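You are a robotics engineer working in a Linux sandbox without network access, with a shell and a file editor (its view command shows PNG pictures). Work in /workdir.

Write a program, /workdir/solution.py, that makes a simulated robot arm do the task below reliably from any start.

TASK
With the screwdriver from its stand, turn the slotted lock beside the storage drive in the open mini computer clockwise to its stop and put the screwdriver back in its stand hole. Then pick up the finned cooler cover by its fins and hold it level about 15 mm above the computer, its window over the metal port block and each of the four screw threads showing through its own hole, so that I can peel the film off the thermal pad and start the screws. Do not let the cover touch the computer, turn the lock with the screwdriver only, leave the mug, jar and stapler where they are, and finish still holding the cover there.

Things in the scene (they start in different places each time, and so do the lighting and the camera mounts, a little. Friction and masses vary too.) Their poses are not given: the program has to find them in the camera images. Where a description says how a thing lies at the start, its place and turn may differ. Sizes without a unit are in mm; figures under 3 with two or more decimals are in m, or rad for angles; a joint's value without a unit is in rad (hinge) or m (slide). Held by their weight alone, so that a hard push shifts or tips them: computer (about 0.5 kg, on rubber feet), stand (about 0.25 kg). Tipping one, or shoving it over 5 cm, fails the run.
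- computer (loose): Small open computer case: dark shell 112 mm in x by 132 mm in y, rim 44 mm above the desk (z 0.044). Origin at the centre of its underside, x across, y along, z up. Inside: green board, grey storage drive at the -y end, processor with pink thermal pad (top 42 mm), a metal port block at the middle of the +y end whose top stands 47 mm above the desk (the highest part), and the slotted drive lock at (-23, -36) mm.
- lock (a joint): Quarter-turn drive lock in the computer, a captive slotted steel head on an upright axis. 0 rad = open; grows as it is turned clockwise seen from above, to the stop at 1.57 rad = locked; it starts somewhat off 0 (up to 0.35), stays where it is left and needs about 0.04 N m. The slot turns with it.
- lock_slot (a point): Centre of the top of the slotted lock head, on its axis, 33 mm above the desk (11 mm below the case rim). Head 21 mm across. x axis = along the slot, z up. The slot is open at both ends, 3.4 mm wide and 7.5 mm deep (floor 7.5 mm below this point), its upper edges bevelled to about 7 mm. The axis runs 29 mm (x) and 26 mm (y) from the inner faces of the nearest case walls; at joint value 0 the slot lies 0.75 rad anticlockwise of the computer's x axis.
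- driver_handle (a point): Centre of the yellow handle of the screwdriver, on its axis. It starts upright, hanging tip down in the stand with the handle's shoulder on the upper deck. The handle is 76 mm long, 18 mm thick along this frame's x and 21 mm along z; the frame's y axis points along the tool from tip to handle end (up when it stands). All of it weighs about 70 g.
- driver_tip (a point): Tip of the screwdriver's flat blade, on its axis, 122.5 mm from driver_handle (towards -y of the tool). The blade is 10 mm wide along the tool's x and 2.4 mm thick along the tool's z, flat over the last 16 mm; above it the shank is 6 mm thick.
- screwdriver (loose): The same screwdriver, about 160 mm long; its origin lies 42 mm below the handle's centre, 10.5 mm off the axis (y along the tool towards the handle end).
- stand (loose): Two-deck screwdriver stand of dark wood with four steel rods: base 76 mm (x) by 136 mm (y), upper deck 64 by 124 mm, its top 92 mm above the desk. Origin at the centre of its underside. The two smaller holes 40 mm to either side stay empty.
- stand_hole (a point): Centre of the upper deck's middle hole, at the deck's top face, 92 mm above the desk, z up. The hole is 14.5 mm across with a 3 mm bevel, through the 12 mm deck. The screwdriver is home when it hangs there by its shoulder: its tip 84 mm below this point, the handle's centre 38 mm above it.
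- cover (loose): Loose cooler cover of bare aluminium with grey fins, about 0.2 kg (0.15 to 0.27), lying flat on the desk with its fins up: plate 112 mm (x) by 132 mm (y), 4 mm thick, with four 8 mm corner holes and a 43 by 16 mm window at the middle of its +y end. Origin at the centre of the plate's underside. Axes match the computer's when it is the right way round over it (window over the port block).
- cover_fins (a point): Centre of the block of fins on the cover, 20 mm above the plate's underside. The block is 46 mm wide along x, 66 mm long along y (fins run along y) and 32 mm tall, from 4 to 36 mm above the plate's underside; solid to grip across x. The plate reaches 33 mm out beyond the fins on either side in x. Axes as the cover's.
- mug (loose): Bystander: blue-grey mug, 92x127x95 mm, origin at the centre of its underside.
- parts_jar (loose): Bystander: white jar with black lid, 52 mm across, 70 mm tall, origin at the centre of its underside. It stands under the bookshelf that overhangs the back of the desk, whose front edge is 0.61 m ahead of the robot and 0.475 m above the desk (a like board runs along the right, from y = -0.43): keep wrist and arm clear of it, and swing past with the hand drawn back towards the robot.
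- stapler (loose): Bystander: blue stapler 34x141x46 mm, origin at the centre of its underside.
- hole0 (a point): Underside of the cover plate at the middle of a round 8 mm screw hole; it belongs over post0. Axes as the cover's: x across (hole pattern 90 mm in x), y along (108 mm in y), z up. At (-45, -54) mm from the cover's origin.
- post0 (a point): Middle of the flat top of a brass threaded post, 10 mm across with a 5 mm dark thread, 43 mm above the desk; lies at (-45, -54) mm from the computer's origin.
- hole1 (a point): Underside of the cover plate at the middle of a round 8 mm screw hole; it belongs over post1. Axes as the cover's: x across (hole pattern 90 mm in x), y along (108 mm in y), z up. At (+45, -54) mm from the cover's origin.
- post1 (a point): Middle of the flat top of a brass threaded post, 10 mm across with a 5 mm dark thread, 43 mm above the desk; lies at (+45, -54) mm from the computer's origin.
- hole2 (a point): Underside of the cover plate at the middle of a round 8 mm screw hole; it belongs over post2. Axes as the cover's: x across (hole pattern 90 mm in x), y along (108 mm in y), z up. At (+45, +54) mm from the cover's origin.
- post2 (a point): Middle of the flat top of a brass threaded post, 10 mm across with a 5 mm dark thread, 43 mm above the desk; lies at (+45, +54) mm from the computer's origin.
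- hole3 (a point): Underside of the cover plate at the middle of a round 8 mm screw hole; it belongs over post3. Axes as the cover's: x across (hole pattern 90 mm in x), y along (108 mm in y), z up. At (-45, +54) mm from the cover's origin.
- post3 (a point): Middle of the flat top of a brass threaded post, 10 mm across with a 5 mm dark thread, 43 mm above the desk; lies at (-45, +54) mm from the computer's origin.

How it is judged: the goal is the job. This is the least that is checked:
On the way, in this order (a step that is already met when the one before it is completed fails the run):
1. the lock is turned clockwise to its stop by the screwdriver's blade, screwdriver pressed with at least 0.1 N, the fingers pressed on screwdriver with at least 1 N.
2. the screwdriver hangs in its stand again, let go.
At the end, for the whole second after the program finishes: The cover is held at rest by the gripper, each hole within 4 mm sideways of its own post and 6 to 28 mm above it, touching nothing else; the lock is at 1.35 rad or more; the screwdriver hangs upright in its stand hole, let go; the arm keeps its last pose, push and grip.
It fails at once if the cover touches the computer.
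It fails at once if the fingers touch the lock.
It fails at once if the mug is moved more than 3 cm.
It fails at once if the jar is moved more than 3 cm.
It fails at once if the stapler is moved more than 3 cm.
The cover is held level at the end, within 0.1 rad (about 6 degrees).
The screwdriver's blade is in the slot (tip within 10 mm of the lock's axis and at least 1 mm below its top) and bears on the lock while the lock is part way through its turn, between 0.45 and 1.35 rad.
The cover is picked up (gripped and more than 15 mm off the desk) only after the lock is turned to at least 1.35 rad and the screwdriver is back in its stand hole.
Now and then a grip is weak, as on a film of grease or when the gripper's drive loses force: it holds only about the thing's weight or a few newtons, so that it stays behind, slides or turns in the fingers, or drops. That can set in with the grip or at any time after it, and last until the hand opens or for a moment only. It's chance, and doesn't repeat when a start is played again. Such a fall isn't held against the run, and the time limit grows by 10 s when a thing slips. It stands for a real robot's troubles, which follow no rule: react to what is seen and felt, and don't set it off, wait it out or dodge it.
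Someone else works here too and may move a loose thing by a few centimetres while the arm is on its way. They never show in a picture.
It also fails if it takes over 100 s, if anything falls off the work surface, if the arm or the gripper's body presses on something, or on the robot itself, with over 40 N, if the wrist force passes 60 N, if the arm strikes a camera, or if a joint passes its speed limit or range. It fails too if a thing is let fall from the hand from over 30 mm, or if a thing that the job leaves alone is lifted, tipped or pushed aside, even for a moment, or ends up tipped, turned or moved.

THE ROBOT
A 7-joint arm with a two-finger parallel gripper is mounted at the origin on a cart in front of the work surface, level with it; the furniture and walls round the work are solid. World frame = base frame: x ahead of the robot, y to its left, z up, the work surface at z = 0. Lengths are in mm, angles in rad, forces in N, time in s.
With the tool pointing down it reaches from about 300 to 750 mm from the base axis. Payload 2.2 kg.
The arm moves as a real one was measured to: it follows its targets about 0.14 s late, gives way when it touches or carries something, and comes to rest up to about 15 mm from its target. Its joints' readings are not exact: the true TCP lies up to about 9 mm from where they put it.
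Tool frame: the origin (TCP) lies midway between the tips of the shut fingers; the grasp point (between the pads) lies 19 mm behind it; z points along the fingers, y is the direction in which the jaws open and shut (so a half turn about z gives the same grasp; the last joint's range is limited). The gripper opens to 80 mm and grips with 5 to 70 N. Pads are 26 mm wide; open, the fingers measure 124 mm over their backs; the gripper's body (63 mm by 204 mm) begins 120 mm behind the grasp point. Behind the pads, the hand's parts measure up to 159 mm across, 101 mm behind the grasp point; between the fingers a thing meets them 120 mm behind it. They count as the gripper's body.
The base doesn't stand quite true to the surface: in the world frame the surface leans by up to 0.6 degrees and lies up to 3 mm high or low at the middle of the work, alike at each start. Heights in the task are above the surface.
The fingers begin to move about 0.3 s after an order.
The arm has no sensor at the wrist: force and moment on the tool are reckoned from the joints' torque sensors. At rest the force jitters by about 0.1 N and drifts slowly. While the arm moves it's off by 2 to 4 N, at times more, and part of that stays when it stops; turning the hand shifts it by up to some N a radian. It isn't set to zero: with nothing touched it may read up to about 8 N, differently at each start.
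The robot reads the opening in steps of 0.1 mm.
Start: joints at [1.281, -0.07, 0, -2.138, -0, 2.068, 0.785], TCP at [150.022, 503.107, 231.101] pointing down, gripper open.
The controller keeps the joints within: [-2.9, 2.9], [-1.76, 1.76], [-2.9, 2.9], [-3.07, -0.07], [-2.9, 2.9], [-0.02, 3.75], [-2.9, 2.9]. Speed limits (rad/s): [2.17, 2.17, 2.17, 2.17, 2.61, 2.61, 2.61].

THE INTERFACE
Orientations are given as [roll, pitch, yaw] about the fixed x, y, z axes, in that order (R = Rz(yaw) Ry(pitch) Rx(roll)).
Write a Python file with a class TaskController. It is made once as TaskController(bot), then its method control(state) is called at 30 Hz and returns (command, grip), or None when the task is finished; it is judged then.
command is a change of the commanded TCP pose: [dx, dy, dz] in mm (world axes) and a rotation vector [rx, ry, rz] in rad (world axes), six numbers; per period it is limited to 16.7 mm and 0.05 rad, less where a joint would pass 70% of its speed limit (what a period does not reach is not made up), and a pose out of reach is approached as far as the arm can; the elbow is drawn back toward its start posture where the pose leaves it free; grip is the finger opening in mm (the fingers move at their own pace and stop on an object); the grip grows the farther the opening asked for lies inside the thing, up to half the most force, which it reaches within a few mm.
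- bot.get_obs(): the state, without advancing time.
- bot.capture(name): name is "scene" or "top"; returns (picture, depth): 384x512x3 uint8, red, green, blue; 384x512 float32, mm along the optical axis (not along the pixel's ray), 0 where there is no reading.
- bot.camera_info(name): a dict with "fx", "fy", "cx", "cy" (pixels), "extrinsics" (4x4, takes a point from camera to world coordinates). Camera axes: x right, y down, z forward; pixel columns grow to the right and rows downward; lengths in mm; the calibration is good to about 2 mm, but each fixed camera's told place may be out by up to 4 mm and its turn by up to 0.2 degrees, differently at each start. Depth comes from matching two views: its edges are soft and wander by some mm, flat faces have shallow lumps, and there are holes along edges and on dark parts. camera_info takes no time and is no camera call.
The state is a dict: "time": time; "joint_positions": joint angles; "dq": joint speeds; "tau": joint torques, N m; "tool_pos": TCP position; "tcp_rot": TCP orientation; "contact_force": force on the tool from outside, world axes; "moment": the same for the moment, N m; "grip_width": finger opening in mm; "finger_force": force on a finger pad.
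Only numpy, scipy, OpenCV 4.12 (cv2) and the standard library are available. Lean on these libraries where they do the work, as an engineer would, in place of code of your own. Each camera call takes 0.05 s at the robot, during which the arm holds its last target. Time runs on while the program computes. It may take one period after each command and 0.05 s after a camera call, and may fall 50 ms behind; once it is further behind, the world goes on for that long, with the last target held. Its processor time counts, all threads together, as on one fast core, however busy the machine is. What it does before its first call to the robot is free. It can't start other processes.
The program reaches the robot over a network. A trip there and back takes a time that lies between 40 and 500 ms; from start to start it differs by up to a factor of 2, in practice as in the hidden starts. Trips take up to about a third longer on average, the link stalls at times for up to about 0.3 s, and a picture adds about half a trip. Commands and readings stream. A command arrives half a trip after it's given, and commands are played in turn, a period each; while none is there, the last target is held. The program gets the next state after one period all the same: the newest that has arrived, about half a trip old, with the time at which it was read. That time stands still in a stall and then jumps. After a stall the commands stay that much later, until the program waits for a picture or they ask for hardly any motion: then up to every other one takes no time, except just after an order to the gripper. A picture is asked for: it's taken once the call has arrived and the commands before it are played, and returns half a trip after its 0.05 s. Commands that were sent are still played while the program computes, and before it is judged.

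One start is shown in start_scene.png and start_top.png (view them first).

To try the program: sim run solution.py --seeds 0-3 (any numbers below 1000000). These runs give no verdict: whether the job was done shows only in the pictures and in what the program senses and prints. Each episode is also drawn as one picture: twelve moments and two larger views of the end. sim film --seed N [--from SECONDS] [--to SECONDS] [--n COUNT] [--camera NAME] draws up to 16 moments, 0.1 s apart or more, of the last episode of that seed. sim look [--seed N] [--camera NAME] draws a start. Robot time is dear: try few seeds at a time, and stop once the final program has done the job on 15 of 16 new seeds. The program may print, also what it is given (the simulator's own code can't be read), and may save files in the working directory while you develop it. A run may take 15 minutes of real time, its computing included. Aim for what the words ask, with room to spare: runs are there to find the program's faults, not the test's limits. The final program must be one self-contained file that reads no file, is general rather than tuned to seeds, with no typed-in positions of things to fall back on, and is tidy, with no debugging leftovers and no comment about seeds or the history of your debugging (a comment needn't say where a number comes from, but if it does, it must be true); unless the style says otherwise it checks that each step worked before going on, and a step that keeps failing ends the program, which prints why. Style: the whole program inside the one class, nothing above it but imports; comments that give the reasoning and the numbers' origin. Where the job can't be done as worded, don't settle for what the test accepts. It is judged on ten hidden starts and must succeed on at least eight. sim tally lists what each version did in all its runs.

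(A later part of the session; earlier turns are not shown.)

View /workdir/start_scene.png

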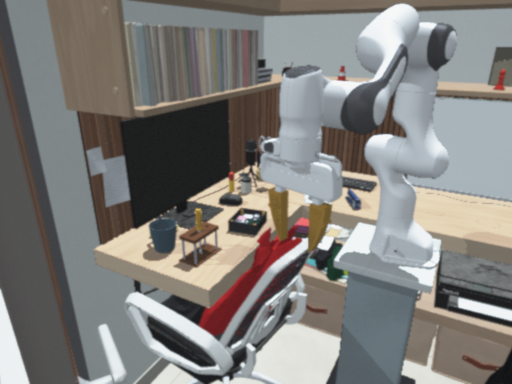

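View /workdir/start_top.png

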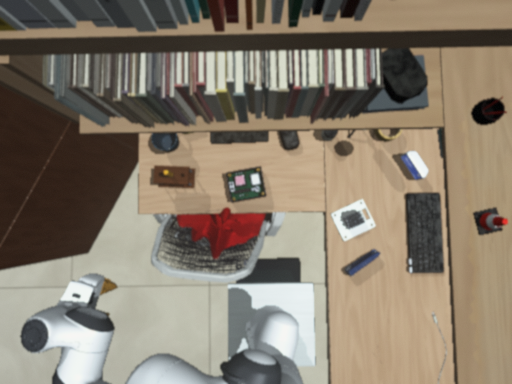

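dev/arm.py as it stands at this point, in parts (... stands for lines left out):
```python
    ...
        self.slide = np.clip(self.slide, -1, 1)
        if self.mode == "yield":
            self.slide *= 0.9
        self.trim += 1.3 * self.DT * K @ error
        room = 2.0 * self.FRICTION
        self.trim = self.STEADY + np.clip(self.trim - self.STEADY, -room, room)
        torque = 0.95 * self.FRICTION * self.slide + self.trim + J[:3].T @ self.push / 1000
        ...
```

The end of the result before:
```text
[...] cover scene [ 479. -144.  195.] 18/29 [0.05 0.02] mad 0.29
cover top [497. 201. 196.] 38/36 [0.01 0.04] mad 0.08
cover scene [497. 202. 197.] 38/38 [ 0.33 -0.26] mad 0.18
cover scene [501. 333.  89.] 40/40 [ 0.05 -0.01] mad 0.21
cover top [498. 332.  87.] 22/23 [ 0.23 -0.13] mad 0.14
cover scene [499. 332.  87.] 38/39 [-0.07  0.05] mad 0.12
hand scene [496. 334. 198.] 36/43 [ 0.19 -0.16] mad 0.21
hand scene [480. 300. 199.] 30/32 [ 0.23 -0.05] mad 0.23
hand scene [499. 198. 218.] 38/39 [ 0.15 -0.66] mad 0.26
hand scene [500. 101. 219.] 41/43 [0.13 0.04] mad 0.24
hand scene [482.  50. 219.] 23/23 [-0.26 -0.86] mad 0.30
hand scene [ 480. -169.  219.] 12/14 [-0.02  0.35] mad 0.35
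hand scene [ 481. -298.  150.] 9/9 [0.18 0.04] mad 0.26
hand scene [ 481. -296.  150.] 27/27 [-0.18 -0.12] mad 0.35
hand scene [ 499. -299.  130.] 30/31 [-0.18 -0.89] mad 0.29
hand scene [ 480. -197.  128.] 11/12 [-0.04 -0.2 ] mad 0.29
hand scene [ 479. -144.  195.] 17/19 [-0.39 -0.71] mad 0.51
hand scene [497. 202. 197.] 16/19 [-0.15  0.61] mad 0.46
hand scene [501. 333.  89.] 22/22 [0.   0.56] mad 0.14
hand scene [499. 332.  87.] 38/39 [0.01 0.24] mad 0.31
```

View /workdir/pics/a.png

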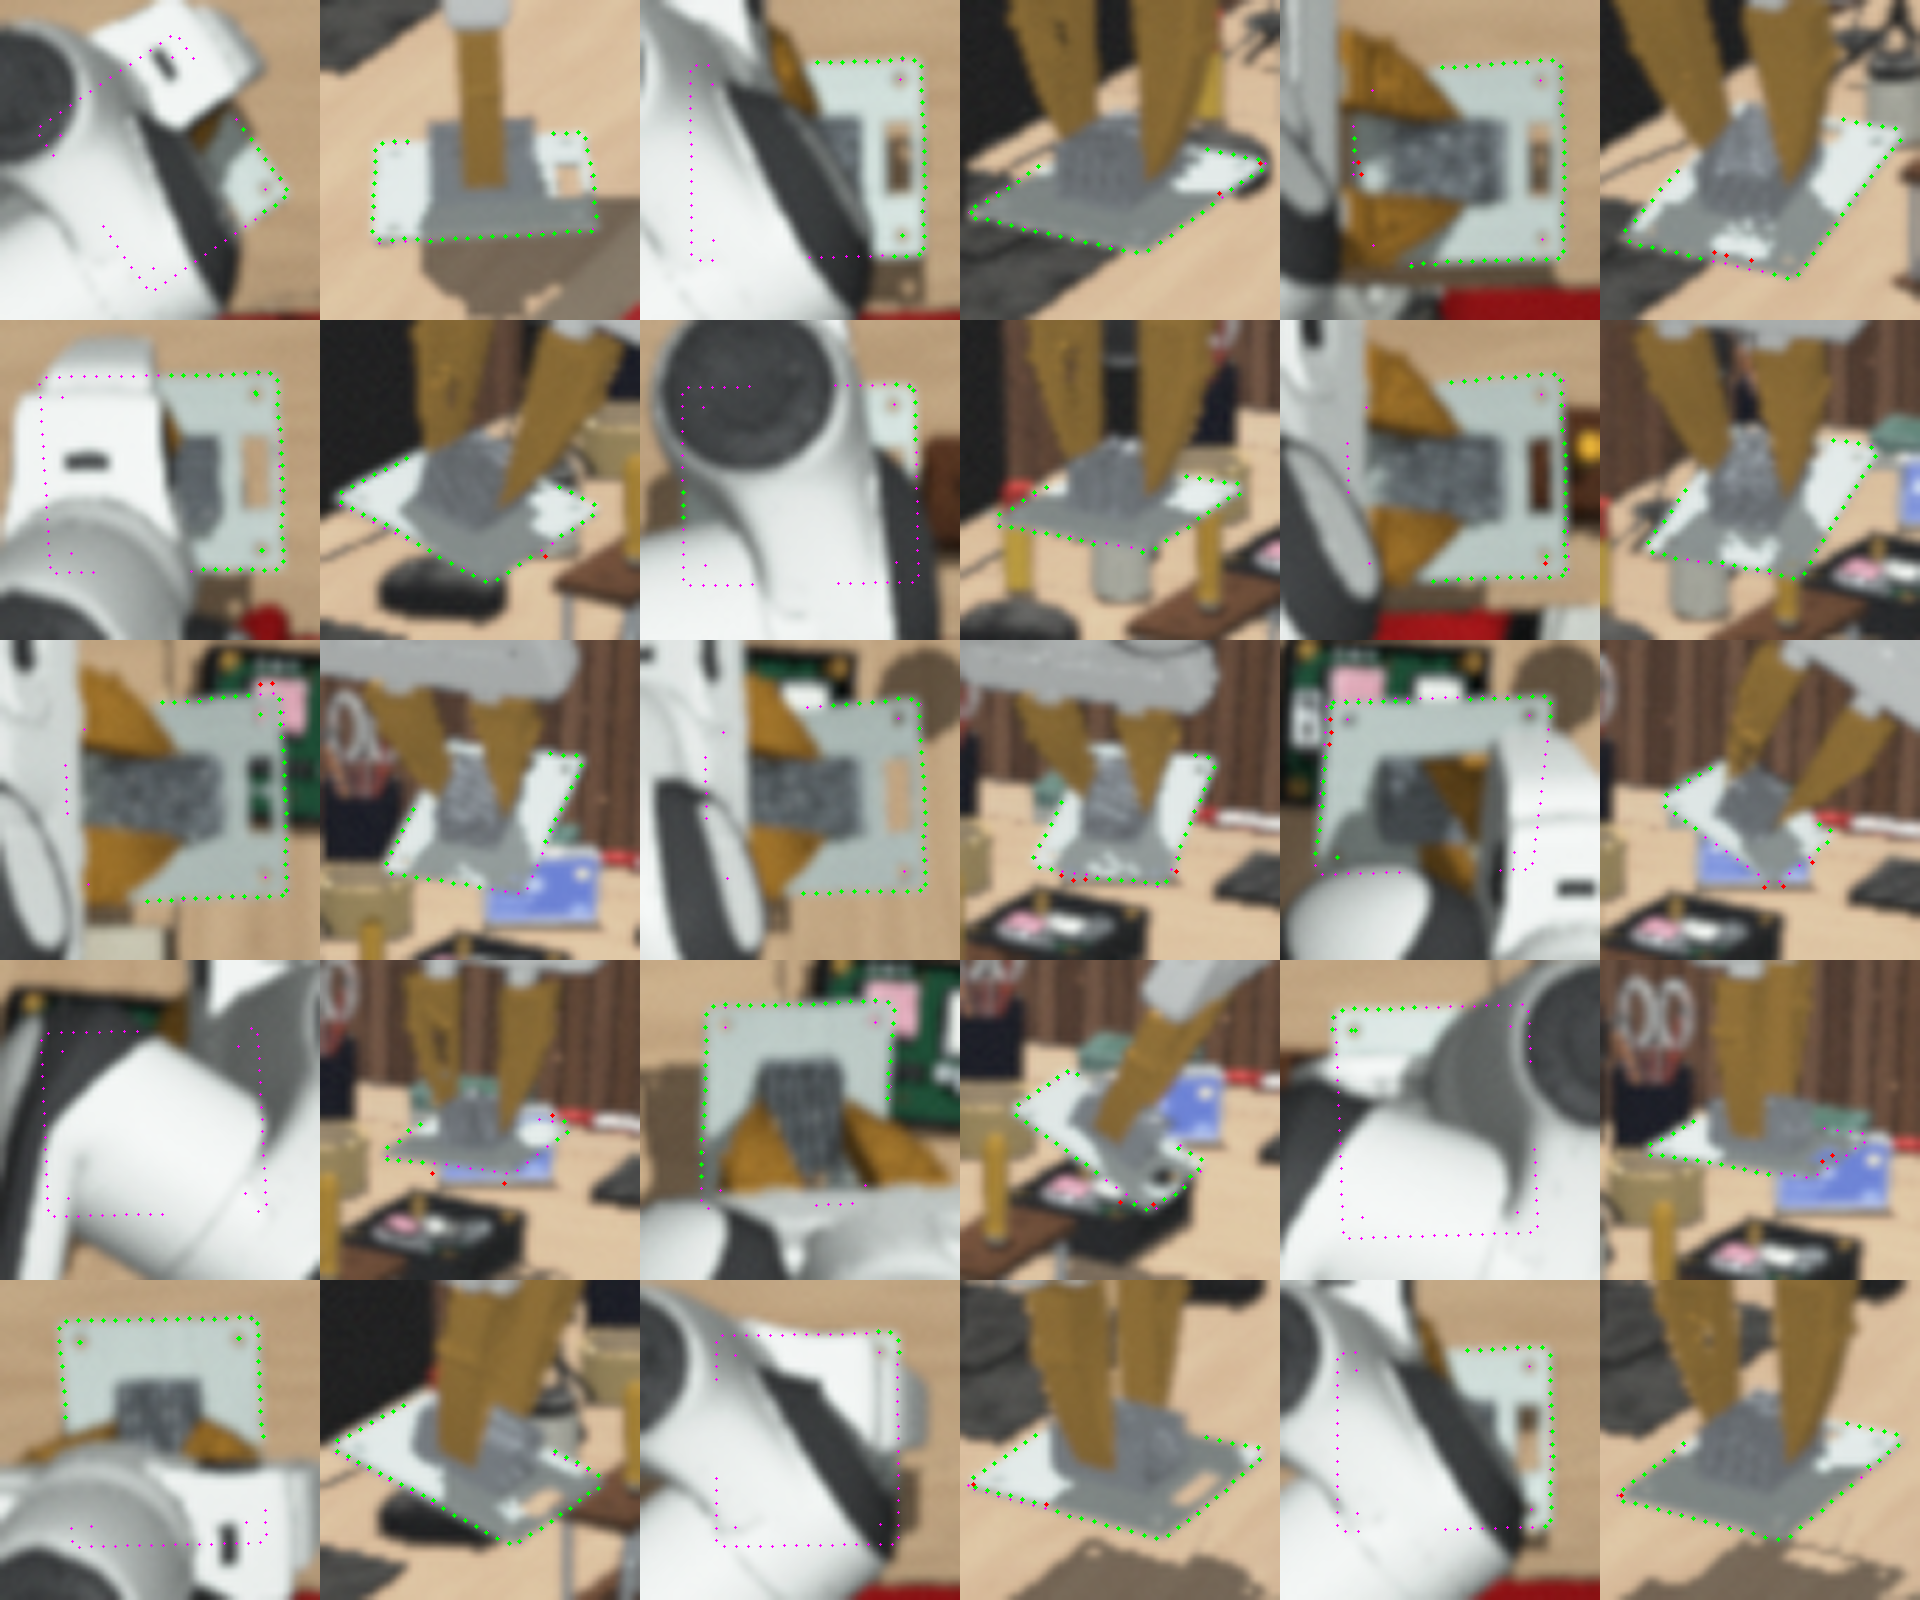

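```bash
cd /workdir; python3 - <<'E'
def rep(a,b):
    global s
    assert a in s,a
    s=s.replace(a,b)
s=open('dev/vis.py').read()
rep("""            # Besides each feature's own scatter, a picture has a small error common to all.
""","""            # Besides each feature's own scatter, a picture has a small error common to all;
            # shadows and the fingers' taper make it larger up and down in the slanting view.
            common = normals * ((0.1, 0.25) if camera == "scene" else (0.1, 0.1))
""")
rep("0.06 ** 2 * normals @ normals.T","common @ common.T")
rep("""        if body == "cover" and self.held == "cover" and camera == "top":
            return self.POSTS * (1, 1, 0) + (0, 0, 3)
""","")
rep("""                    patch -= np.median(patch) if body == "cover" else 0
""","")
rep("""        px, py, yaw = x[self.LYING[body]]
        return self.desk(x) @ self.frame((px, py, 0), (0, 0, yaw))
""","""        return self.lying(body, x[self.LYING[body]], x)

    def lying(self, body, pose, x):
        height = self.cover_rest if body == "cover" else 0.0
        return self.desk(x) @ self.frame((pose[0], pose[1], height), (0, 0, pose[2]))
""")
rep("        self.held = None\n","        self.held = None\n        self.cover_rest = 0.0      # height of what the loose cover lies on\n")
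rep("T = self.desk(self.x) @ self.frame((*centre, 0), (0, 0, yaw))","T = self.lying(body, (*centre, yaw), self.x)")
rep("T = self.desk(self.x) @ self.frame((*pose[:2], 0), (0, 0, yaw))","T = self.lying(body, (*pose[:2], yaw), self.x)")
rep("""    def adopt(self, body, shot, pose):
        self.x[self.LYING[body]] = pose
        self.forget(self.LYING[body], [15, 15, 0.2])
        return self.refine(body, shot)

""","")
rep("""        points = shot.setdefault("points", None)
        if points is None:
            points = shot["points"] = self.cloud(shot)
""","""        if "points" not in shot:
            shot["points"] = self.cloud(shot)
        points = shot["points"]
""")
rep("""mask, size = (z > -12) & (z < 48) & (shot["cold"] > 0.13 * blue) & (blue > 70), (112, 132)""","""mask = (np.abs(z - self.cover_rest - 18) < 30) & (shot["cold"] > 0.13 * blue) & (blue > 70)
            size = (112, 132)""")
rep("""            pose[2] = (pose[2] + np.pi) % (2 * np.pi) - np.pi
        return self.adopt(body, shot, pose) > 0.4
""","""            pose[2] = self.wrap(pose[2])
        saved = self.x.copy(), self.P.copy()
        self.x[self.LYING[body]] = pose
        self.forget(self.LYING[body], [15, 15, 0.2])
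        if self.refine(body, shot) > 0.5:
            return True
        self.x, self.P = saved
        return False
""")
a=s.index("    def follow(");b=s.index("    def driver_drop")
s=s[:a]+'''    def unmoved(self, body, shot):
        """True, and the estimate is updated, if a lying body is seen where it was."""
        part, shifts = self.LYING[body], self.shifts(60, 4.0)
        score = self.search(body, shot, self.place(body), shifts)
        stay = score[np.hypot(shifts[:, 0], shifts[:, 1]) < 6].max()
        # A move along the line of sight hardly shows in the score, so also fit it freely.
        x, P = self.x.copy(), self.P.copy()
        self.loosen(part, [20, 20, 0.1])
        fit = self.refine(body, shot)
        change = self.x[part] - x[part]
        self.x, self.P = x, P
        self.note('unmoved',body,stay,score.max(),fit,change)
        if stay < max(0.15, score.max() - 0.15) or fit < 0.5 or np.hypot(*change[:2]) > 7 or abs(change[2]) > 0.08:
            return False
        self.loosen(part, [0.2, 0.2, 0.002])
        return self.refine(body, shot) > 0.4

    def lock_angle(self, shot):
        """Angle of the lock, from the bright tab that turns with it: it points along the
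        computer's +y when open and at the drive when locked. None if the lock is hidden."""
        angles = np.arange(-0.7, 2.31, 0.05)
        rays = np.stack([np.sin(angles), np.cos(angles), 0 * angles], 1)
        # The arc runs through the gap between head and drive, a little below the head's top.
        uv, depth = self.project("top", self.point("computer", self.LOCK + (0, 0, -5) + 13.5 * rays))
        if not self.in_view(shot, uv, depth).all():
            return None
        shine = self.sample(shot["rgb_light"], uv, cv2.INTER_CUBIC)[:, 0]
        self.note('tab',(shine[::3]/shine.max()*100).astype(int),shine.max())
        peak = angles[np.convolve(shine, np.ones(11), "same").argmax()]
        mass = np.maximum(shine - 0.6 * shine.max(), 0) * (np.abs(angles - peak) < 0.55)
        return float(mass @ angles / mass.sum()) if mass.any() else None

    def yellowness(self, shot, world):
        """Red minus blue as a share of all: 0.27 on the handle, near 0 on steel, 0.1 on the desk."""
        rgb = self.sample(shot["rgb"], self.project(shot["camera"], world)[0])
        return (rgb[..., 0] - rgb[..., 2]) / (rgb.sum(-1) + 1)

    def handle_in_stand(self, shot):
        return (self.yellowness(shot, self.point("stand", np.outer(np.arange(100, 155, 4), (0, 0, 1)))) > 0.2).mean() > 0.8

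'''+s[b:]
rep("""        rgb = self.sample(shot["rgb"], self.project(shot["camera"], axis)[0])
        yellow = np.minimum((rgb[:, 0] - rgb[:, 2]) / (rgb.sum(1) + 1), 0.27)
""","""        yellow = np.minimum(self.yellowness(shot, axis), 0.27)
""")
rep("    TAB_DROP = -4.0\n","")
open('dev/vis.py','w').write(s)

s=open('dev/arm.py').read()
rep("/ 0.048)","/ 0.043)")
rep("""        self.trim += 1.3 * self.DT * K @ error
""","""        if self.mode == "free":
            self.trim += 1.3 * self.DT * K @ error
""")
open('dev/arm.py','w').write(s)
E
cat > dev/task.py <<'E'
    # ------------------------------------------------------------------ running the job
    class Setback(Exception):
        """A step went wrong in a way that another try may mend."""

    def __init__(self, bot):
        self.bot = bot
        self.state = bot.get_obs()
        self.tint = {}
        self.driver_home = True
        self.driver_twist = 0.0    # turn of the hanging screwdriver against the stand
        self.lock = None
        self.width = 0.0           # opening when the held thing was gripped
        self.weak = 0              # periods for which the grip has been weak
        self.faltered = False      # it was weak since the held thing was last measured
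        self.putting_down = False
        self.start_estimate()
        self.start_servo()
        self.job = self.run()

    def control(self, state):
        """The job is a generator that yields once a period; trouble with the grip is thrown into it."""
        self.state = state
        trouble = self.watch_grip()
        try:
            self.job.throw(self.Setback(trouble)) if trouble else next(self.job)
        except StopIteration:
            return None
        except RuntimeError as problem:
            print("Stopped:", problem)
            return None
        return self.servo(), self.grip

    def note(self,*a): pass

    def watch_grip(self):
        """A sound grip reads 35 N and keeps its opening."""
        if not self.held:
            return None
        if self.state["grip_width"] < self.width - 8:
            lost, self.held, self.push, self.grip = self.held, None, np.zeros(3), 80.0
            return f"the {lost} slipped out of the fingers"
        self.weak = self.weak + 1 if self.state["finger_force"] < 25 else 0
        if self.weak==1: self.note('FALTER',self.state["finger_force"],self.state["grip_width"])
        self.faltered = self.faltered or self.weak > 0
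        if self.weak > 20 and not self.putting_down:
            self.putting_down = True
            return f"the grip on the {self.held} stays weak"
        return None

    def run(self):
        yield from self.survey()
        yield from self.persist(self.lock_drive)
        yield from self.persist(self.present_cover)

    def persist(self, step):
        for _ in range(5):
            try:
                yield from step()
                return
            except self.Setback as problem:
                print(f"At {self.state['time']:.1f} s: {problem}")
                reason = problem
        raise RuntimeError(f"a step keeps failing, the last time because {reason}")

    # ------------------------------------------------------------------ moving about
    # The TCP crosses at this height: fingers and cover then clear the standing handle (168)
    # and a held screwdriver's tip the stand (92), while the hand stays under the shelves.
    CROSSING = 208.0

    def point(self, body, local):
        return self.apply(self.place(body), local)

    def yaw_of(self, body):
        return self.x[self.LYING[body]][2]

    def tie(self, a, local_a, b, local_b, directions, sigma):
        """Tell the filter that two body points coincide along the given world directions."""
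        p = self.point(a, local_a)
        directions = np.asarray(directions, float)
        H = np.c_[directions, np.cross(p, directions)] @ (self.twists(a) - self.twists(b))
        self.correct(H, directions @ (self.point(b, local_b) - p), np.diag(np.square(sigma)))

    @staticmethod
    def lean(p):
        """Tip, about x and y, that keeps a wrist above p some 10 mm from the shelves
        (edges at x = 610 and y = -430, 475 up; the wrist's radius is about 44)."""
        return np.array([min(0, p[1] + 376), min(0, 556 - p[0])]) / (475 - p[2])

    def over(self, body, local, yaw, lean=True):
        """Hand pose that puts the origin of what it holds (or else the TCP) on a point of a
        lying body, upright, with the hand at the given yaw."""
        T = self.place(body) @ self.frame(local, (0, 0, yaw - self.yaw_of(body)))
        if lean:
            T[:3, :3] = self.frame(turn=(*self.lean(T[:3, 3]), 0))[:3, :3] @ T[:3, :3]
        T = T @ np.diag([1.0, -1, -1, 1])
        if self.held:
            slip = self.x[self.SLIP]
            T = T @ self.frame(-self.in_hand[:3, 3]) @ np.linalg.inv(self.frame(slip[:3], slip[3:]))
        return self.hand_pose(T, yaw)

    def travel(self, pose, height=CROSSING):
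        """Rise to height, cross over and come down on pose."""
        def above(low):
            p = np.r_[low[:2], height]
            return np.r_[p, self.lean(p), low[5]]

        self.mode = "free"
        if np.hypot(*(pose - self.ref)[:2]) > 12:
            if self.ref[2] < height - 20:
                yield from self.move(above(self.ref), 220)
            if pose[2] < height - 20:
                yield from self.move(above(pose))
                yield from self.move(pose, 220)
                return
        yield from self.move(pose, 400 if pose[2] > height - 20 else 220)

    def lower(self, pose, speed):
        """Move down to pose, and back up if the hand runs into something."""
        start, rest = self.ref.copy(), self.state["contact_force"][2]
        for _ in self.move(pose, speed):
            yield
            if self.state["contact_force"][2] > rest + 8:
                yield from self.move(start, 220)
                raise self.Setback("the hand met something on the way down")

    def hover(self, body, goal, height=CROSSING):
        """Go to goal() and make sure from there, at the last moment, that nobody has moved
        the body. Returns the picture."""
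        confirmed = False
        for _ in range(3):
            yield from self.travel(goal(), height)
            yield from self.settle(2.0, longest=0.8)
            scene = self.shoot("scene")
            if not self.held:
                self.see("hand", scene, 4)
            if self.unmoved(body, scene) or confirmed:
                return scene
            before, height = self.point(body, (0, 0, 0)), self.CROSSING
            yield from self.overview(body)
            confirmed = np.linalg.norm(self.point(body, (0, 0, 0)) - before) < 5
            self.note('overview',body,self.point(body, (0, 0, 0)) - before)
        raise self.Setback(f"the {body} won't stay put")

    def step_aside(self, y):
        """Draw the arm out of the top camera's view of the desk around y."""
        aside = np.r_[470, y - 290 if y > 130 else y + 290, self.CROSSING, 0, 0, self.ref[5]]
        aside[5] = self.within_range(aside, aside[5])
        yield from self.travel(aside)
        yield from self.wait(0.35)

    def overview(self, body):
        """Find a body afresh from above."""
        yield from self.step_aside(self.x[self.LYING[body]][1])
        if not self.detect(body, self.shoot("top")):
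            raise self.Setback(f"can't find the {body}")

    @staticmethod
    def wrist_angle(p, yaw):
        """Where the last joint stands for an upright hand at p."""
        return np.pi / 4 + np.arctan2(p[1], p[0]) - yaw

    def within_range(self, p, yaw):
        angle = self.wrist_angle(p, yaw)
        return yaw + angle - np.clip(angle, -2.7, 2.7)

    def close_fingers(self):
        """Shut the fingers and return their opening once they press, or 0."""
        self.grip, steady = 0.0, 0
        for _ in range(round(2.0 / self.DT)):
            yield
            steady = steady + 1 if self.state["finger_force"] > 25 else 0
            if steady >= 4:
                self.note('closed',self.state["grip_width"])
                return self.state["grip_width"]
        return 0.0

    def hold(self, body, in_hand, weight):
        self.held, self.in_hand, self.width = body, in_hand, self.state["grip_width"]
        self.weak, self.faltered, self.putting_down = 0, False, False
        self.x[self.SLIP] = 0
        self.push = np.array([0, 0, weight])

    def let_go(self, opening):
        self.grip, self.held = opening, None
        for _ in range(round(2.0 / self.DT)):
            yield
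            if self.state["grip_width"] > opening - 15:
                break
        self.push, self.mode = np.zeros(3), "free"

    # ------------------------------------------------------------------ first look
    def survey(self):
        """Find the things, then show the fingers to both cameras near where precision is needed."""
        top, scene = self.shoot("top"), self.shoot("scene")
        for body in self.LYING:
            if not (self.detect(body, top) or self.detect(body, self.shoot("top"))):
                raise RuntimeError(f"can't find the {body}")
            self.see(body, scene, 14)
        self.lock = self.lock_angle(top)
        self.note('found',self.x[22:31],self.lock)
        self.see("hand", scene, 18)
        self.grip = 70.0
        places = np.clip([self.x[self.LYING[body]][1] for body in ("stand", "computer")], -250, 280)
        shown = 0
        for y in sorted(places, reverse=True):
            # The hand leans to the left, or the wrist would hide the fingers from above.
            yield from self.move([480, y, 215, y / 1900 - 0.47, 0, np.pi / 2])
            yield from self.wait(0.4)
            top, scene = self.shoot("top"), self.shoot("scene")
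            fits = self.see("hand", scene, 10), self.see("hand", top, 14)
            self.note('hand',fits)
            shown += min(fits) > 0.4
        if not shown or self.lock is None:
            raise RuntimeError("can't make out the fingers or the lock")

    # ------------------------------------------------------------------ the lock
    TIP = 98.0     # from the TCP to the blade's tip, with the fingertips 14 mm above the shoulder

    def lock_drive(self):
        """Lock the drive and hang the screwdriver up, from whatever state a setback has left."""
        if self.held:
            yield from self.return_driver()
        if not self.driver_home:
            yield from self.recover_driver()
        if self.lock is None:
            yield from self.inspect_lock()
        if self.lock < 1.45:
            yield from self.take_driver()
            yield from self.turn_lock()
            yield from self.return_driver()
            yield from self.inspect_lock()
            if self.lock < 1.45:
                raise self.Setback(f"the lock has only come to {self.lock:.2f} rad")

    def at_stand(self, z):
        """The jaws close along the stand's x, on the handle's 18 mm flats; the blade then lies along the jaws' axis."""
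        return self.over("stand", (0, 0, z), self.yaw_of("stand") + self.driver_twist + np.pi / 2)

    def take_driver(self):
        self.grip = 70.0
        yield from self.hover("stand", lambda: self.at_stand(190))
        yield from self.lower(self.at_stand(8 + self.TIP), 140)
        for twist in (0.4, -0.8, 1.2, -1.6, None):
            yield from self.settle(1.5, longest=1.5)
            width = yield from self.close_fingers()
            # The pads sink in by 1.8 mm, so the flats read 16.2; a slanted handle reads more.
            if 15 < width < 17.5:
                break
            yield from self.let_go(60.0)
            if width < 15 or twist is None:
                raise self.Setback("the fingers didn't close firmly on the handle's flats")
            self.driver_twist += twist
            yield from self.move(self.at_stand(8 + self.TIP))
        self.driver_home = False
        self.hold("driver", np.array([[0, 1, 0, 0], [1, 0, 0, 0], [0, 0, -1, self.TIP], [0, 0, 0, 1]]), 0.7)
        # The jaws centre the handle one way; the other ways it stays as it hung.
        self.forget(self.SLIP, [4, 0.3, 4, 0.004, 0.03, 0.02])
        along, _, down = self.hand()[:3, :3].T
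        self.tie("driver", (0, 0, 117), "stand", (0, 0, 125), [along, down], [0.5, 0.5])
        self.tie("driver", (0, 0, 0), "stand", (0, 0, 8), [along], [0.8])
        self.loosen(self.LYING["stand"], [0.5, 0.5, 0.01])
        yield from self.move(self.at_stand(110), 170)
        yield from self.wait(0.3)
        if self.check_driver(self.shoot("scene")) > 8:
            raise self.Setback("the screwdriver slid in the fingers")

    def check_driver(self, scene):
        """Measure the screwdriver in the fingers. Returns how far it has slid in all."""
        drop = self.driver_drop(scene)
        slid = self.faltered or abs(drop) > 3.5
        if slid:
            self.x[self.SLIP][2] += drop
            self.loosen(self.SLIP, [1, 0, 2, 0, 0.04, 0.02])
        fit = self.see("driver", scene, 14 if slid else 3)
        self.note('driver',self.faltered,drop,fit,self.x[self.SLIP]*[1,1,1,100,100,100])
        self.faltered = False
        return abs(self.x[self.SLIP][2])

    def tip(self, body="computer"):
        """The blade's tip in a body's axes; in the computer's, measured from the lock's top."""
        tip = self.apply(np.linalg.inv(self.place(body)), self.point("driver", (0, 0, 0)))
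        return tip - self.LOCK if body == "computer" else tip

    def at_lock(self, offset, angle):
        """Hand pose with the tip at offset from the lock and the blade at a lock angle."""
        return self.over("computer", self.LOCK + offset, self.yaw_of("computer") + 0.75 - angle + np.pi / 2)

    def land(self, place, angle, depth):
        """Lower the blade slowly enough for the servo to keep it on line, and lean on what it meets."""
        yield from self.move(self.at_lock(place + (0, 0, 2), angle), 25)
        self.mode = "press"
        yield from self.move(self.at_lock(place + (0, 0, -depth), angle), 25)

    def unload(self, angle):
        self.mode = "yield"
        yield from self.move(self.at_lock((*self.tip()[:2], 8), angle), 60)
        self.mode = "free"

    def touch_lock(self, angle):
        """Rest the blade crosswise on the lock, where it can't sink in, to learn the exact height."""
        rest = self.state["contact_force"][2]
        yield from self.move(self.at_lock((0, 0, 8), angle), 60)
        yield from self.land(np.zeros(3), angle, 7)
        yield from self.wait(0.3)
        height, force = self.tip()[2], self.state["contact_force"][2] - rest
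        self.note('touch',self.tip(),force)
        if abs(height) > 4.5 or force < 1:
            raise self.Setback("the blade didn't meet the lock at the expected height")
        self.tie("driver", (0, 0, 0), "computer", self.LOCK, [(0, 0, 1)], [0.3])

    def seat_blade(self, angle):
        """Try the likeliest places across the slot until the blade sinks to its floor."""
        across = np.array([-np.sin(0.75 - self.lock), np.cos(0.75 - self.lock), 0])
        places = np.arange(-7, 7.1, 0.25)
        chance, side = np.exp(-0.5 * (places / 2.5) ** 2), 0.0
        for _ in range(6):
            yield from self.unload(angle)
            angle = self.lock
            yield from self.move(self.at_lock(side * across + (0, 0, 8), angle))
            yield from self.settle(1.0, (0, 0, self.TIP), 0.8, level=True)
            yield from self.land(side * across, angle, 3)
            # Left to give way, and with a small shake and twist, the blade slides down the bevel.
            self.mode = "yield"
            for t in np.arange(0, 1.0, self.DT):
                shake = 2.0 * np.sin(np.pi * t) * np.sin(6 * np.pi * t)
                offset = (side + shake) * across + (0, 0, max(-14, -3 - 25 * t))
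                self.ref = self.at_lock(offset, angle + 0.1 * np.sin(2 * np.pi * t))
                yield
                if abs(t-.2)<.01: landed=self.tip()
            yield from self.wait(0.2)
            tip = self.tip()
            self.note('seat',side,landed@across,tip@across,tip,self.state['contact_force'])
            if tip[2] < -9.5 or self.faltered:
                raise self.Setback("the blade missed the lock or slid in the fingers")
            if tip[2] < -5:
                self.tie("driver", (0, 0, 0), "computer", self.LOCK + (0, 0, tip[2]),
                         [self.place("computer")[:3, :3] @ across], [1.0])
                return
            # The bevel catches the blade within about 2 mm, so the slot is hardly that near.
            chance *= 1 - 0.9 * np.exp(-0.5 * ((places - tip @ across) / 1.8) ** 4)
            side = places[np.convolve(chance, np.ones(9), "same").argmax()]
        raise self.Setback("the blade doesn't find the slot")

    def turn_lock(self):
        crosswise = self.lock + 0.7
        scene = yield from self.hover("computer", lambda: self.at_lock((0, 0, 28), crosswise))
        if self.check_driver(scene) > 15:
            raise self.Setback("the screwdriver slid in the fingers")
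        yield from self.touch_lock(crosswise)
        yield from self.seat_blade(crosswise)
        self.lock = None
        # Play and give between blade and slot make the lock lag the hand by up to 0.3 rad, and
        # the stop is too soft to feel; so the hand turns that much further, and a picture tells.
        seat = np.r_[self.tip()[:2], -13]
        yield from self.move(self.at_lock(seat, self.END), spin=1.0)
        yield from self.wait(0.25)
        self.note('turned',self.tip(),self.state['contact_force'])
        yield from self.move(self.at_lock(seat, 1.6))
        yield from self.move(self.at_lock(seat + (0, 0, 30), 1.6), 80)

    END=1.88

    def return_driver(self):
        self.putting_down = True
        tip = self.tip("stand")
        if np.hypot(*tip[:2]) > 8 or tip[2] > 80:
            if self.ref[2] < self.CROSSING - 20:
                self.mode = "free"
                yield from self.move(np.r_[self.ref[:2], self.CROSSING, self.ref[3:]], 220)
            self.check_driver(self.shoot("scene")) if self.faltered else None
            scene = yield from self.hover("stand", lambda: self.at_stand(112))
            self.check_driver(scene)
            yield from self.move(self.at_stand(102), 60)
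            yield from self.settle(1.5, (0, 0, self.TIP), 1.5, level=True)
            yield from self.lower(self.at_stand(70), 60)
        # Down until the shoulder bears, or the fingertips are just off the deck if it has slid up.
        lowest = max(5, 95 - self.TIP - self.x[self.SLIP][2])
        yield from self.lower(self.at_stand(lowest + 10), 140)
        self.mode = "press"
        yield from self.move(self.at_stand(lowest), 40)
        yield from self.let_go(60.0)
        self.loosen(self.LYING["stand"], [1, 1, 0.01])
        yield from self.move(self.at_stand(200), 220)
        yield from self.wait(0.25)
        self.driver_home = self.handle_in_stand(self.shoot("scene"))
        if not self.driver_home:
            raise self.Setback("the screwdriver isn't hanging in its stand")

    def inspect_lock(self):
        """Find the computer again, which the turn may have nudged, and read the lock."""
        for view in ("here", "over the cover", "aside"):
            if view == "over the cover":
                yield from self.travel(self.at_cover(self.CROSSING, self.cover_grasp()[0]))
                yield from self.wait(0.25)
            elif view == "aside":
                yield from self.step_aside(self.x[self.LYING["computer"]][1])
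            top = self.shoot("top")
            before=self.x[22:25].copy()
            if self.detect("computer", top):
                self.lock = self.lock_angle(top)
                self.note('lock',view,self.lock,self.x[22:25]-before)
                if self.lock is not None:
                    return
        raise self.Setback("can't see the lock")

    def recover_driver(self):
        self.grip = 70.0
        yield from self.overview("stand")
        self.driver_home = self.handle_in_stand(self.shoot("scene"))
        if not self.driver_home:
            raise RuntimeError("the screwdriver has fallen")

    # ------------------------------------------------------------------ the cover
    FIN_GRIP = 12.0    # height of the fingertips over the plate's underside: 8 mm clear of the plate
    HOLD = 60.0        # the plate's underside ends 16 mm over the rim and 13 mm over the port block

    def at_cover(self, z, way):
        return self.over("cover", (0, 0, z), self.yaw_of("cover") + way)

    def cover_grasp(self):
        """The hand's yaw against the cover, and the turn on the spot that must come first
        when the last joint can reach neither grasp both here and over the computer."""
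        options = []
        for way in np.pi * np.arange(-2.5, 3):
            here = self.wrist_angle(self.x[self.LYING["cover"]], self.yaw_of("cover") + way)
            there = self.wrist_angle(self.x[self.LYING["computer"]], self.yaw_of("computer") + self.wrap(way))
            options.append((max(abs(here), abs(there)), way, here))
        worst, way, here = min(options)
        if worst < 2.8:
            return way, 0.0
        _, way, here = min(options, key=lambda option: abs(option[2]))
        return way, np.copysign(0.55 - abs(here), -here)

    def present_cover(self):
        """Pick up the cover and hold it over the computer, from whatever state a setback has left."""
        if self.held:
            yield from self.set_cover_down()
        if self.cover_lost:
            yield from self.find_cover()
        turn = yield from self.take_cover()
        if turn:
            self.x[self.LYING["cover"]][2] += turn
            yield from self.set_cover_down()
            yield from self.take_cover()
        yield from self.align_cover()

    cover_lost=False

    def find_cover(self):
        """After a slip it lies somewhere under the hand's way: on the desk or on the computer."""
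        self.grip = 80.0
        for y in (self.hand()[1, 3], -300, 300):
            yield from self.step_aside(y)
            top = self.shoot("top")
            for self.cover_rest in (0.0, 45.0):
                if self.detect("cover", top):
                    self.cover_lost = False
                    return
        raise RuntimeError("the cover has fallen and isn't lying flat in view")

    def take_cover(self):
        self.grip = 80.0
        yield from self.hover("cover", lambda: self.at_cover(62, self.cover_grasp()[0]))
        self.way, turn = self.cover_grasp()
        yield from self.lower(self.at_cover(self.FIN_GRIP, self.way), 80)
        yield from self.settle(2.0, longest=1.5)
        width = yield from self.close_fingers()
        # The 46 mm block reads 44 when the pads have sunk in.
        if abs(width - 44) > 1.5:
            yield from self.let_go(80.0)
            self.cover_lost = width > 40
            raise self.Setback("the fingers didn't close firmly on the fins")
        centre = self.apply(np.linalg.inv(self.hand()), self.point("cover", (0, 0, 0)))
        self.cover_lost = True
        self.hold("cover", np.diag([1.0, -1, -1, 1]) @ self.frame((0, 0, -self.FIN_GRIP), (0, 0, -self.way)), 2.0)
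        self.x[self.SLIP][[0, 2]] = centre[0], centre[2] - self.FIN_GRIP
        self.forget(self.SLIP, [1.5, 0.4, 1.0, 0.004, 0.01, 0.008])
        # A small lift shows that it comes along, and here the top camera may see a corner of it.
        yield from self.move(self.ref + (0, 0, 20, 0, 0, 0), 60)
        yield from self.wait(0.35)
        self.check_cover(self.shoot("scene"))
        return turn

    def check_cover(self, scene):
        """Measure the cover in the fingers, in both cameras."""
        x, P = self.x.copy(), self.P.copy()
        self.loosen(self.SLIP, [1, 0, 8, 0, 0.1, 0])
        fit = self.see("cover", scene, 16)
        change = self.x[self.SLIP] - x[self.SLIP]
        self.note('cover',fit,change*[1,1,1,100,100,100])
        if fit < 0.35 or self.x[self.SLIP][2] > 7 or abs(self.x[self.SLIP][4]) > 0.1:
            raise self.Setback("the cover slid in the fingers")
        if not (self.faltered or abs(change[2]) > 3.5 or abs(change[4]) > 0.05):
            self.x, self.P = x, P
            self.refine("cover", scene)
        self.faltered = False
        fit=self.see("cover", self.shoot("top"), 5)
        self.note('   top',fit,self.x[self.SLIP]*[1,1,1,100,100,100])

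    def cover_height(self, goal):
        """The cover crosses low, where a fall does least harm, unless the stand is near its way."""
        a, b, stand = self.ref[:2], goal[:2], self.x[self.LYING["stand"]][:2]
        nearest = a + (b - a) * np.clip((stand - a) @ (b - a) / max((b - a) @ (b - a), 1), 0, 1)
        return self.CROSSING if np.linalg.norm(nearest - stand) < 175 else 115.0

    def set_cover_down(self):
        """Lay the cover where it was taken; opening the hand also ends a weak grip."""
        self.putting_down = True
        goal = self.at_cover(25, self.way)
        yield from self.travel(goal, self.cover_height(goal))
        self.mode = "press"
        yield from self.move(self.at_cover(-2, self.way), 50)
        yield from self.wait(0.2)
        yield from self.let_go(80.0)
        self.loosen(self.LYING["cover"], [2, 2, 0.02])
        self.cover_lost = False

    def align_cover(self):
        def goal(z):
            return self.over("computer", (0, 0, z), self.yaw_of("computer") + self.wrap(self.way), z > self.HOLD)

        scene = yield from self.hover("computer", lambda: goal(100), self.cover_height(goal(100)))
        self.check_cover(scene)
        good = 0
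        for _ in range(7):
            yield from self.move(goal(self.HOLD), 60)
            yield from self.settle(0.8, longest=1.5)
            scene = self.shoot("scene")
            if not self.unmoved("computer", scene) and self.computer_unsure:
                self.computer_unsure = False
                yield from self.overview("computer")
                yield from self.travel(goal(100))
                continue
            self.check_cover(scene)
            holes = self.point("cover", self.POSTS * (1, 1, 0))
            miss = self.apply(np.linalg.inv(self.place("computer")), holes) - self.POSTS
            self.note('final',miss.ravel())
            sideways = np.hypot(miss[:, 0], miss[:, 1]).max()
            good = good + 1 if sideways < 2.0 and np.abs(miss[:, 2] - (self.HOLD - 43)).max() < 3 else 0
            # Two looks in a row also show that it isn't creeping out of the fingers.
            if good >= 2 and sideways < 1.2 or good >= 4:
                print(f"Done at {self.state['time']:.1f} s: holes within {sideways:.1f} mm of the posts.")
                return
        raise self.Setback("the cover doesn't settle over the posts")

    computer_unsure=True
E
bash dev/run.sh 0-3
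```

```text
seed 0: ran (82.68 s, 0.42 s of it while the program computed)
  peaks (forces smoothed over 0.04 s; joint_speed as a share of its limit): {'wrist_N': 9.76, 'joint_speed': 0.55}
  printed:
      0.4 tab [ 17  30  48  73  91 100  92  74  54  34  25  21  22  29  33  37  36  31  23  19  15] 318.883
      0.4 found [ 504.58   99.91    0.16  511.58  349.36    0.26  442.75 -251.93    2.26] 0.056
      3.1 hand [0.75 0.77]
      4.9 hand [0.82 0.81]
      7.0 unmoved stand 0.806 0.806 0.904 [-0.35  0.76  0.  ]
      9.9 closed 16.16
     11.5 driver False -0.5 0.909 [ 0.17 -0.04  0.42  0.04  0.07  0.  ]
     11.5 FALTER 10.782 17.574
    At 12.2 s: the grip on the driver stays weak
     12.4 driver True -15.5 0.182 [  0.44  -0.02 -15.11   0.01   2.67   0.13]
     14.4 unmoved stand 0.788 0.788 0.971 [-0.49  0.29 -0.01]
     14.4 driver True 15.5 0.909 [ 0.36 -0.02  0.41  0.03  0.01  0.21]
     20.8 unmoved stand 0.809 0.809 0.846 [-0.19  0.13  0.  ]
     24.7 closed 16.059
     26.3 driver False 0.5 0.909 [ 1.24  0.09  0.19 -0.11  0.13  0.02]
     29.2 unmoved computer 0.855 0.855 0.981 [-0.45  1.09  0.  ]
     29.2 driver False 2.5 1.0 [ 1.    0.05  0.23 -0.07  0.1   0.06]
     31.2 touch [-2.29 -0.09 -0.17] 8.103
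     35.3 seat 0.0 1.048 0.366 [ 2.57  2.61 -0.17] [-9.68 -4.49  5.36]
     39.1 seat -2.5 -1.17 -1.168 [ 2.72  0.74 -0.14] [-10.43  -0.5    5.5 ]
     42.9 seat 3.0 2.464 1.39 [-0.58  1.33 -0.2 ] [-8.93 -0.88  5.92]
     46.6 seat -3.75 -2.204 -5.788 [ 3.93 -4.26 -7.34] [-7.94 -1.55  1.61]
     50.1 turned [ 0.32 -0.13 -7.29] [ 6.56 -2.98  2.09]
     53.8 unmoved stand 0.646 0.646 0.848 [ 0.79 -2.02  0.08]
     55.6 overview stand [ 2.21 -3.9   0.03]
     57.6 unmoved stand 0.72 0.72 0.848 [-1.14  1.65 -0.01]
     57.6 driver False 1.5 0.818 [ 2.69 -0.01 -0.13  0.01  1.06  0.05]
     62.5 tab [ 18  20  18  18  19  20  22  23  25  28  36  45  59  78  92 100  89  66  36  22  11] 267.305
     62.5 lock here 1.513 [-0.31 -0.    0.  ]
     67.5 unmoved cover 0.841 0.841 1.0 [-1.34  1.5  -0.01]
     69.8 closed 43.632
     71.0 cover 1.0 [ 0.02 -0.    0.45 -0.05  0.59  0.03]
     71.2    top 1.0 [-0.25 -0.06  0.48 -0.07  0.33 -0.06]
     75.3 unmoved computer 0.836 0.836 1.0 [-0.08  1.48  0.01]
     75.3 cover 0.935 [-0.49 -0.1   0.68 -0.04 -1.92  0.04]
     75.5    top 1.0 [-0.56 -0.04  0.52 -0.08 -0.3   0.37]
     78.5 unmoved computer 0.847 0.847 1.0 [-0.53  0.88  0.01]
     78.5 cover 0.871 [-0.22 -0.03  0.06 -0.   -0.91 -0.04]
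     78.7    top 1.0 [-0.61 -0.05  0.55 -0.07 -0.52  0.46]
     78.7 final [ 0.44  1.01 16.87  0.44  0.79 16.88  0.7   0.79 17.08  0.7   1.01 17.07]
     80.9 unmoved computer 0.821 0.821 1.0 [-0.56  1.17  0.  ]
     80.9 cover 0.903 [-0.17 -0.02  0.07  0.   -0.58 -0.06]
     81.2    top 1.0 [-0.64 -0.07  0.56 -0.07 -0.61  0.43]
     81.2 final [ 0.94  0.32 17.07  0.94  0.58 17.12  0.62  0.58 17.31  0.62  0.32 17.26]
    Done at 81.2 s: holes within 1.1 mm of the posts.
    LOG r31063
seed 1: stopped at 100.01 s: out of time (100.01 s, 0.22 s of it while the program computed)
  peaks (forces smoothed over 0.04 s; joint_speed as a share of its limit): {'wrist_N': 17.31, 'joint_speed': 0.5}
  printed:
      0.3 tab [ 2  4  9 26 48 79 97 97 80 56 37 26 23 25 29 33 36 38 39 40 40] 176.28
      0.3 found [ 533.36 -286.99   -0.1   503.95  -27.44   -0.07  511.27  303.15    2.17] 0.28
      4.1 hand [0.87 0.5 ]
      5.9 hand [0.86 0.69]
      7.4 unmoved stand 0.72 0.72 0.795 [-1.23  2.94  0.01]
     10.4 closed 16.16
     12.0 driver False -0.5 0.818 [-0.04 -0.04  0.13 -0.01  0.01  0.  ]
     14.6 unmoved computer 0.635 0.635 0.968 [ 1.49  1.22 -0.01]
     14.6 driver False 0.5 1.0 [-0.29 -0.06  0.21  0.02 -0.06  0.02]
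     16.6 touch [-0.51  0.05  1.7 ] 8.547
     20.8 seat 0.0 -0.623 -1.304 [ 1.69 -0.61  0.03] [ 0.62 -0.04  7.19]
     24.6 seat 1.75 4.588 1.187 [1.   1.84 0.29] [1.73 3.12 7.07]
     27.9 seat 3.75 5.302 3.492 [-2.07  2.87  0.1 ] [0.38 4.15 7.8 ]
     31.7 seat -3.75 -1.676 -5.044 [ 3.64 -3.81 -6.94] [-0.09  3.8   4.16]
     34.8 turned [ 2.07 -3.49 -6.82] [-4.37 -0.93  1.67]
     38.8 unmoved stand 0.647 0.704 0.733 [-1.3   1.14  0.01]
     38.8 driver False -1.5 0.818 [-0.06 -0.04  0.28 -0.01  0.74  0.02]
     44.6 tab [  8   8   7   6   4   5   5   5   6   8  14  21  37  57  80  95 100  91  70  44  23] 189.441
     44.6 lock here 1.664 [-0.24  0.22  0.  ]
     48.4 unmoved cover 0.896 0.896 1.0 [-1.17  1.91 -0.01]
     50.7 closed 43.935
     51.9 cover 1.0 [-0.01 -0.01  0.41 -0.04  1.33  0.12]
     52.1    top 1.0 [ 0.33  0.04  0.61 -0.06  0.75  0.13]
     58.4 unmoved computer 0.527 0.527 0.846 [ 1.21 -2.55  0.  ]
     58.4 cover 0.143 [ 0.79  0.12  1.54  0.02 34.17 -0.1 ]
    At 58.4 s: the cover slid in the fingers
     66.3 unmoved cover 0.001 0.113 0.0 [0. 0. 0.]
     69.4 overview cover [  25.2  -602.93    2.67]
     72.8 unmoved cover 0.136 0.136 0.571 [-2.8   2.74 -0.08]
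     76.0 overview cover [ 0.1  -0.06  0.03]
     79.3 unmoved cover 0.138 0.138 0.0 [0. 0. 0.]
    At 80.3 s: the hand met something on the way down
     81.0 unmoved cover 0.135 0.135 0.643 [-3.28  1.41 -0.05]
     84.2 overview cover [ 1.2  -0.61  0.03]
     87.5 unmoved cover 0.135 0.135 0.571 [-5.16  2.29 -0.03]
    At 88.5 s: the hand met something on the way down
     89.3 unmoved cover 0.143 0.143 0.467 [-4.13  4.68 -0.04]
     92.4 overview cover [ 0.87 -0.49  0.02]
     95.9 unmoved cover 0.134 0.134 0.571 [-5.95  4.24 -0.04]
    At 96.8 s: the hand met something on the way down
     97.6 unmoved cover 0.144 0.144 0.643 [-3.59  5.43 -0.04]
seed 2: stopped at 100.01 s: out of time (100.01 s, 0.2 s of it while the program computed)
  peaks (forces smoothed over 0.04 s; joint_speed as a share of its limit): {'wrist_N': 8.39, 'joint_speed': 0.46}; upsets: ['computer was moved 19 mm at 29.6 s']
  printed:
      0.4 tab [18 25 44 66 87 99 96 81 56 38 27 25 29 34 42 47 49 46 40 33 27] 246.011
      0.4 found [ 542.64 -219.69   -0.04  497.89  333.81    0.    480.66   78.27   -3.13] 0.098
      3.1 hand [0.83 0.69]
      6.2 hand [0.61 0.82]
      9.2 unmoved stand 0.792 0.792 0.862 [-1.28  2.2  -0.  ]
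     12.7 closed 16.16
     12.8 FALTER 19.934 16.968
    At 13.5 s: the grip on the driver stays weak
     13.8 driver True 7.5 0.909 [-0.91 -0.01  7.57 -0.02  1.22  0.01]
     15.0 unmoved stand 0.813 0.813 0.947 [-1.23  1.69 -0.01]
     15.0 driver True -6.5 1.0 [-1.27 -0.02  1.24 -0.02  0.63  0.03]
     21.2 unmoved stand 0.791 0.791 0.862 [-0.55  1.19  0.  ]
     24.8 closed 16.059
     26.6 driver False -0.5 0.818 [ 1.8   0.14 -0.02 -0.11  0.05  0.07]
     30.5 unmoved computer 0.534 0.828 0.936 [14.71 -7.26 -0.04]
     33.2 overview computer [16.53 -8.27  0.13]
     36.1 unmoved computer 0.835 0.835 0.979 [-0.66  0.44 -0.01]
     36.1 driver False 1.5 0.0 [ 1.8   0.14 -0.01 -0.11  0.07  0.07]
     38.1 touch [-0.32 -0.27  1.24] 7.81
     42.4 seat 0.0 -0.086 -3.472 [ 1.58 -3.16 -0.08] [-1.6   1.67  7.06]
     46.1 seat 0.25 0.717 -0.805 [-0.39 -1.31 -0.11] [-1.52 -0.51  4.64]
     49.9 seat 2.25 3.874 6.41 [ -3.91   5.08 -12.38] [ 0.66  2.11 -2.27]
    At 49.9 s: the blade missed the lock or slid in the fingers
     53.9 unmoved stand 0.768 0.768 0.897 [1.88 3.2  0.07]
     53.9 driver False 2.5 1.0 [ 2.29  0.18  0.43 -0.12 -0.04  0.05]
     60.0 unmoved stand 0.786 0.786 0.842 [1.01 2.27 0.06]
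     62.8 closed 16.16
     64.4 driver False 0.5 1.0 [ 0.41  0.07  0.04 -0.07  0.1   0.02]
     68.5 unmoved computer 0.826 0.826 1.0 [-0.63  0.68 -0.  ]
     68.5 driver False 1.5 0.455 [ 0.38  0.07  0.07 -0.1   0.17  0.02]
     70.5 touch [-0.17 -1.22  0.15] 8.528
     74.7 seat 0.0 -0.023 -1.337 [ 1.04 -0.89 -0.02] [-2.16  1.06  5.8 ]
     78.4 seat 1.75 2.9 0.378 [1.34 1.49 0.05] [0.69 0.37 5.16]
     82.2 seat 3.0 5.998 7.243 [ -4.96   5.32 -12.28] [-1.34  1.71 -2.9 ]
    At 82.2 s: the blade missed the lock or slid in the fingers
     86.2 unmoved stand 0.793 0.793 0.897 [0.47 0.81 0.04]
     86.2 driver False 1.5 0.909 [ 0.35  0.05  0.18 -0.12  0.23  0.02]
     91.4 unmoved stand 0.804 0.804 0.825 [0.44 0.54 0.02]
     94.5 closed 16.16
     96.2 driver False 0.5 0.909 [ 0.3   0.03  0.06  0.   -0.02  0.  ]
seed 3: stopped at 100.01 s: out of time (100.01 s, 0.19 s of it while the program computed)
  peaks (forces smoothed over 0.04 s; joint_speed as a share of its limit): {'wrist_N': 14.97, 'joint_speed': 0.53}; upsets: ['computer was moved 25 mm at 1.6 s']
  printed:
      0.4 tab [ 32  39  46  62  77  93 100  93  73  51  36  31  34  40  45  50  51  45  35  26  19] 281.261
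      0.4 found [ 514.66  326.83    0.05  526.2   -31.66    0.01  528.62 -288.33    0.41] 0.181
      3.3 hand [0.78 0.67]
      5.7 hand [0.93 0.53]
      7.2 unmoved stand 0.84 0.84 0.932 [ 1.26 -2.4   0.  ]
     10.4 closed 16.16
     12.1 driver False -3.5 1.0 [-0.4  -0.04  0.29  0.03 -0.02  0.  ]
     15.2 unmoved computer 0.252 0.916 0.955 [-11.78  20.97   0.01]
     17.4 overview computer [-12.43  20.77  -0.18]
     20.2 unmoved computer 0.919 0.919 1.0 [-0.55  1.49  0.01]
     20.2 driver False -1.5 1.0 [-0.5  -0.04  0.42  0.02 -0.03  0.  ]
     22.1 touch [-1.1   1.02  0.89] 5.727
     26.3 seat 0.0 1.752 2.151 [-0.75  2.08 -6.95] [-2.35  1.12  3.28]
     29.6 turned [ 0.83 -0.19 -6.78] [1.16 1.15 0.76]
     33.6 unmoved stand 0.942 0.942 0.935 [ 1.71 -1.26  0.01]
     33.6 driver False -3.5 0.909 [-0.67 -0.04  0.83  0.01 -0.29  0.  ]
     38.7 tab [15 17 17 19 21 24 26 28 32 33 35 47 61 78 92 99 96 77 53 29 19] 278.79
     38.7 lock here 1.546 [ 0.87 -1.53 -0.  ]
     42.1 unmoved cover 0.617 0.617 0.895 [ 2.56 -3.65 -0.01]
     44.3 closed 43.935
     45.5 cover 0.889 [-0.03  0.02 -2.42  0.01 -2.01  0.07]
     45.8    top 0.0 [-0.6   0.01  0.49  0.04 -0.17  0.03]
     51.9 unmoved computer 0.846 0.846 0.98 [-0.34  0.63  0.  ]
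     51.9 cover 0.923 [-1.34 -0.06 -0.4   0.13  0.85  0.02]
     52.2    top 1.0 [-1.82  0.01  0.49  0.13  0.13  0.32]
     55.1 unmoved computer 0.833 0.833 0.949 [ 0.1   0.3  -0.01]
     55.1 cover 0.487 [ 1.17  0.04  3.66 -0.02 -7.6   0.01]
     55.4    top 1.0 [-1.01  0.07  4.44  0.12 -7.56  0.35]
     55.4 final [ 0.15  1.21 16.7   0.15  1.41 16.71 -0.08  1.09  8.42 -0.08  0.9   8.4 ]
     56.8 unmoved computer 0.853 0.853 1.0 [-0.32 -0.27  0.01]
     56.8 cover 0.385 [ 0.81  0.03  0.77 -0.01 -2.34  0.04]
     57.1    top 1.0 [-0.94  0.08  4.08  0.15 -7.04  0.41]
     57.1 final [ 0.09  0.33 17.05  0.09  0.33 17.03  0.09  0.33 17.67  0.09  0.33 17.68]
     59.2 unmoved computer 0.853 0.853 1.0 [-0.04  0.04  0.  ]
     59.2 cover 0.333 [ 0.08  0.   -1.48 -0.01  2.68 -0.  ]
    At 59.2 s: the cover slid in the fingers
     67.8 unmoved cover -0.012 0.05 0.0 [0. 0. 0.]
     70.9 overview cover [-22.63 643.74  -3.3 ]
     74.9 unmoved cover 0.081 0.344 0.487 [-0.96 -9.86 -0.01]
     78.1 overview cover [-0.01  0.18 -0.04]
     81.7 unmoved cover 0.082 0.341 0.0 [0. 0. 0.]
    At 82.5 s: the hand met something on the way down
     83.5 unmoved cover 0.074 0.371 0.41 [ -1.75 -10.    -0.01]
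     86.9 overview cover [ 2.63  1.6  -0.02]
     90.6 unmoved cover 0.063 0.326 0.0 [0. 0. 0.]
    At 91.5 s: the hand met something on the way down
     93.0 unmoved cover 0.048 0.515 0.0 [0. 0. 0.]
     96.2 overview cover [ 2.09  0.96 -0.01]
     99.8 unmoved cover 0.048 0.466 0.0 [0. 0. 0.]
seed 0 drawn, picture: /workdir/pics/film_35_0.png
seed 1 drawn, picture: /workdir/pics/film_35_1.png
seed 2 drawn, picture: /workdir/pics/film_35_2.png
seed 3 drawn, picture: /workdir/pics/film_35_3.png
4 run
```

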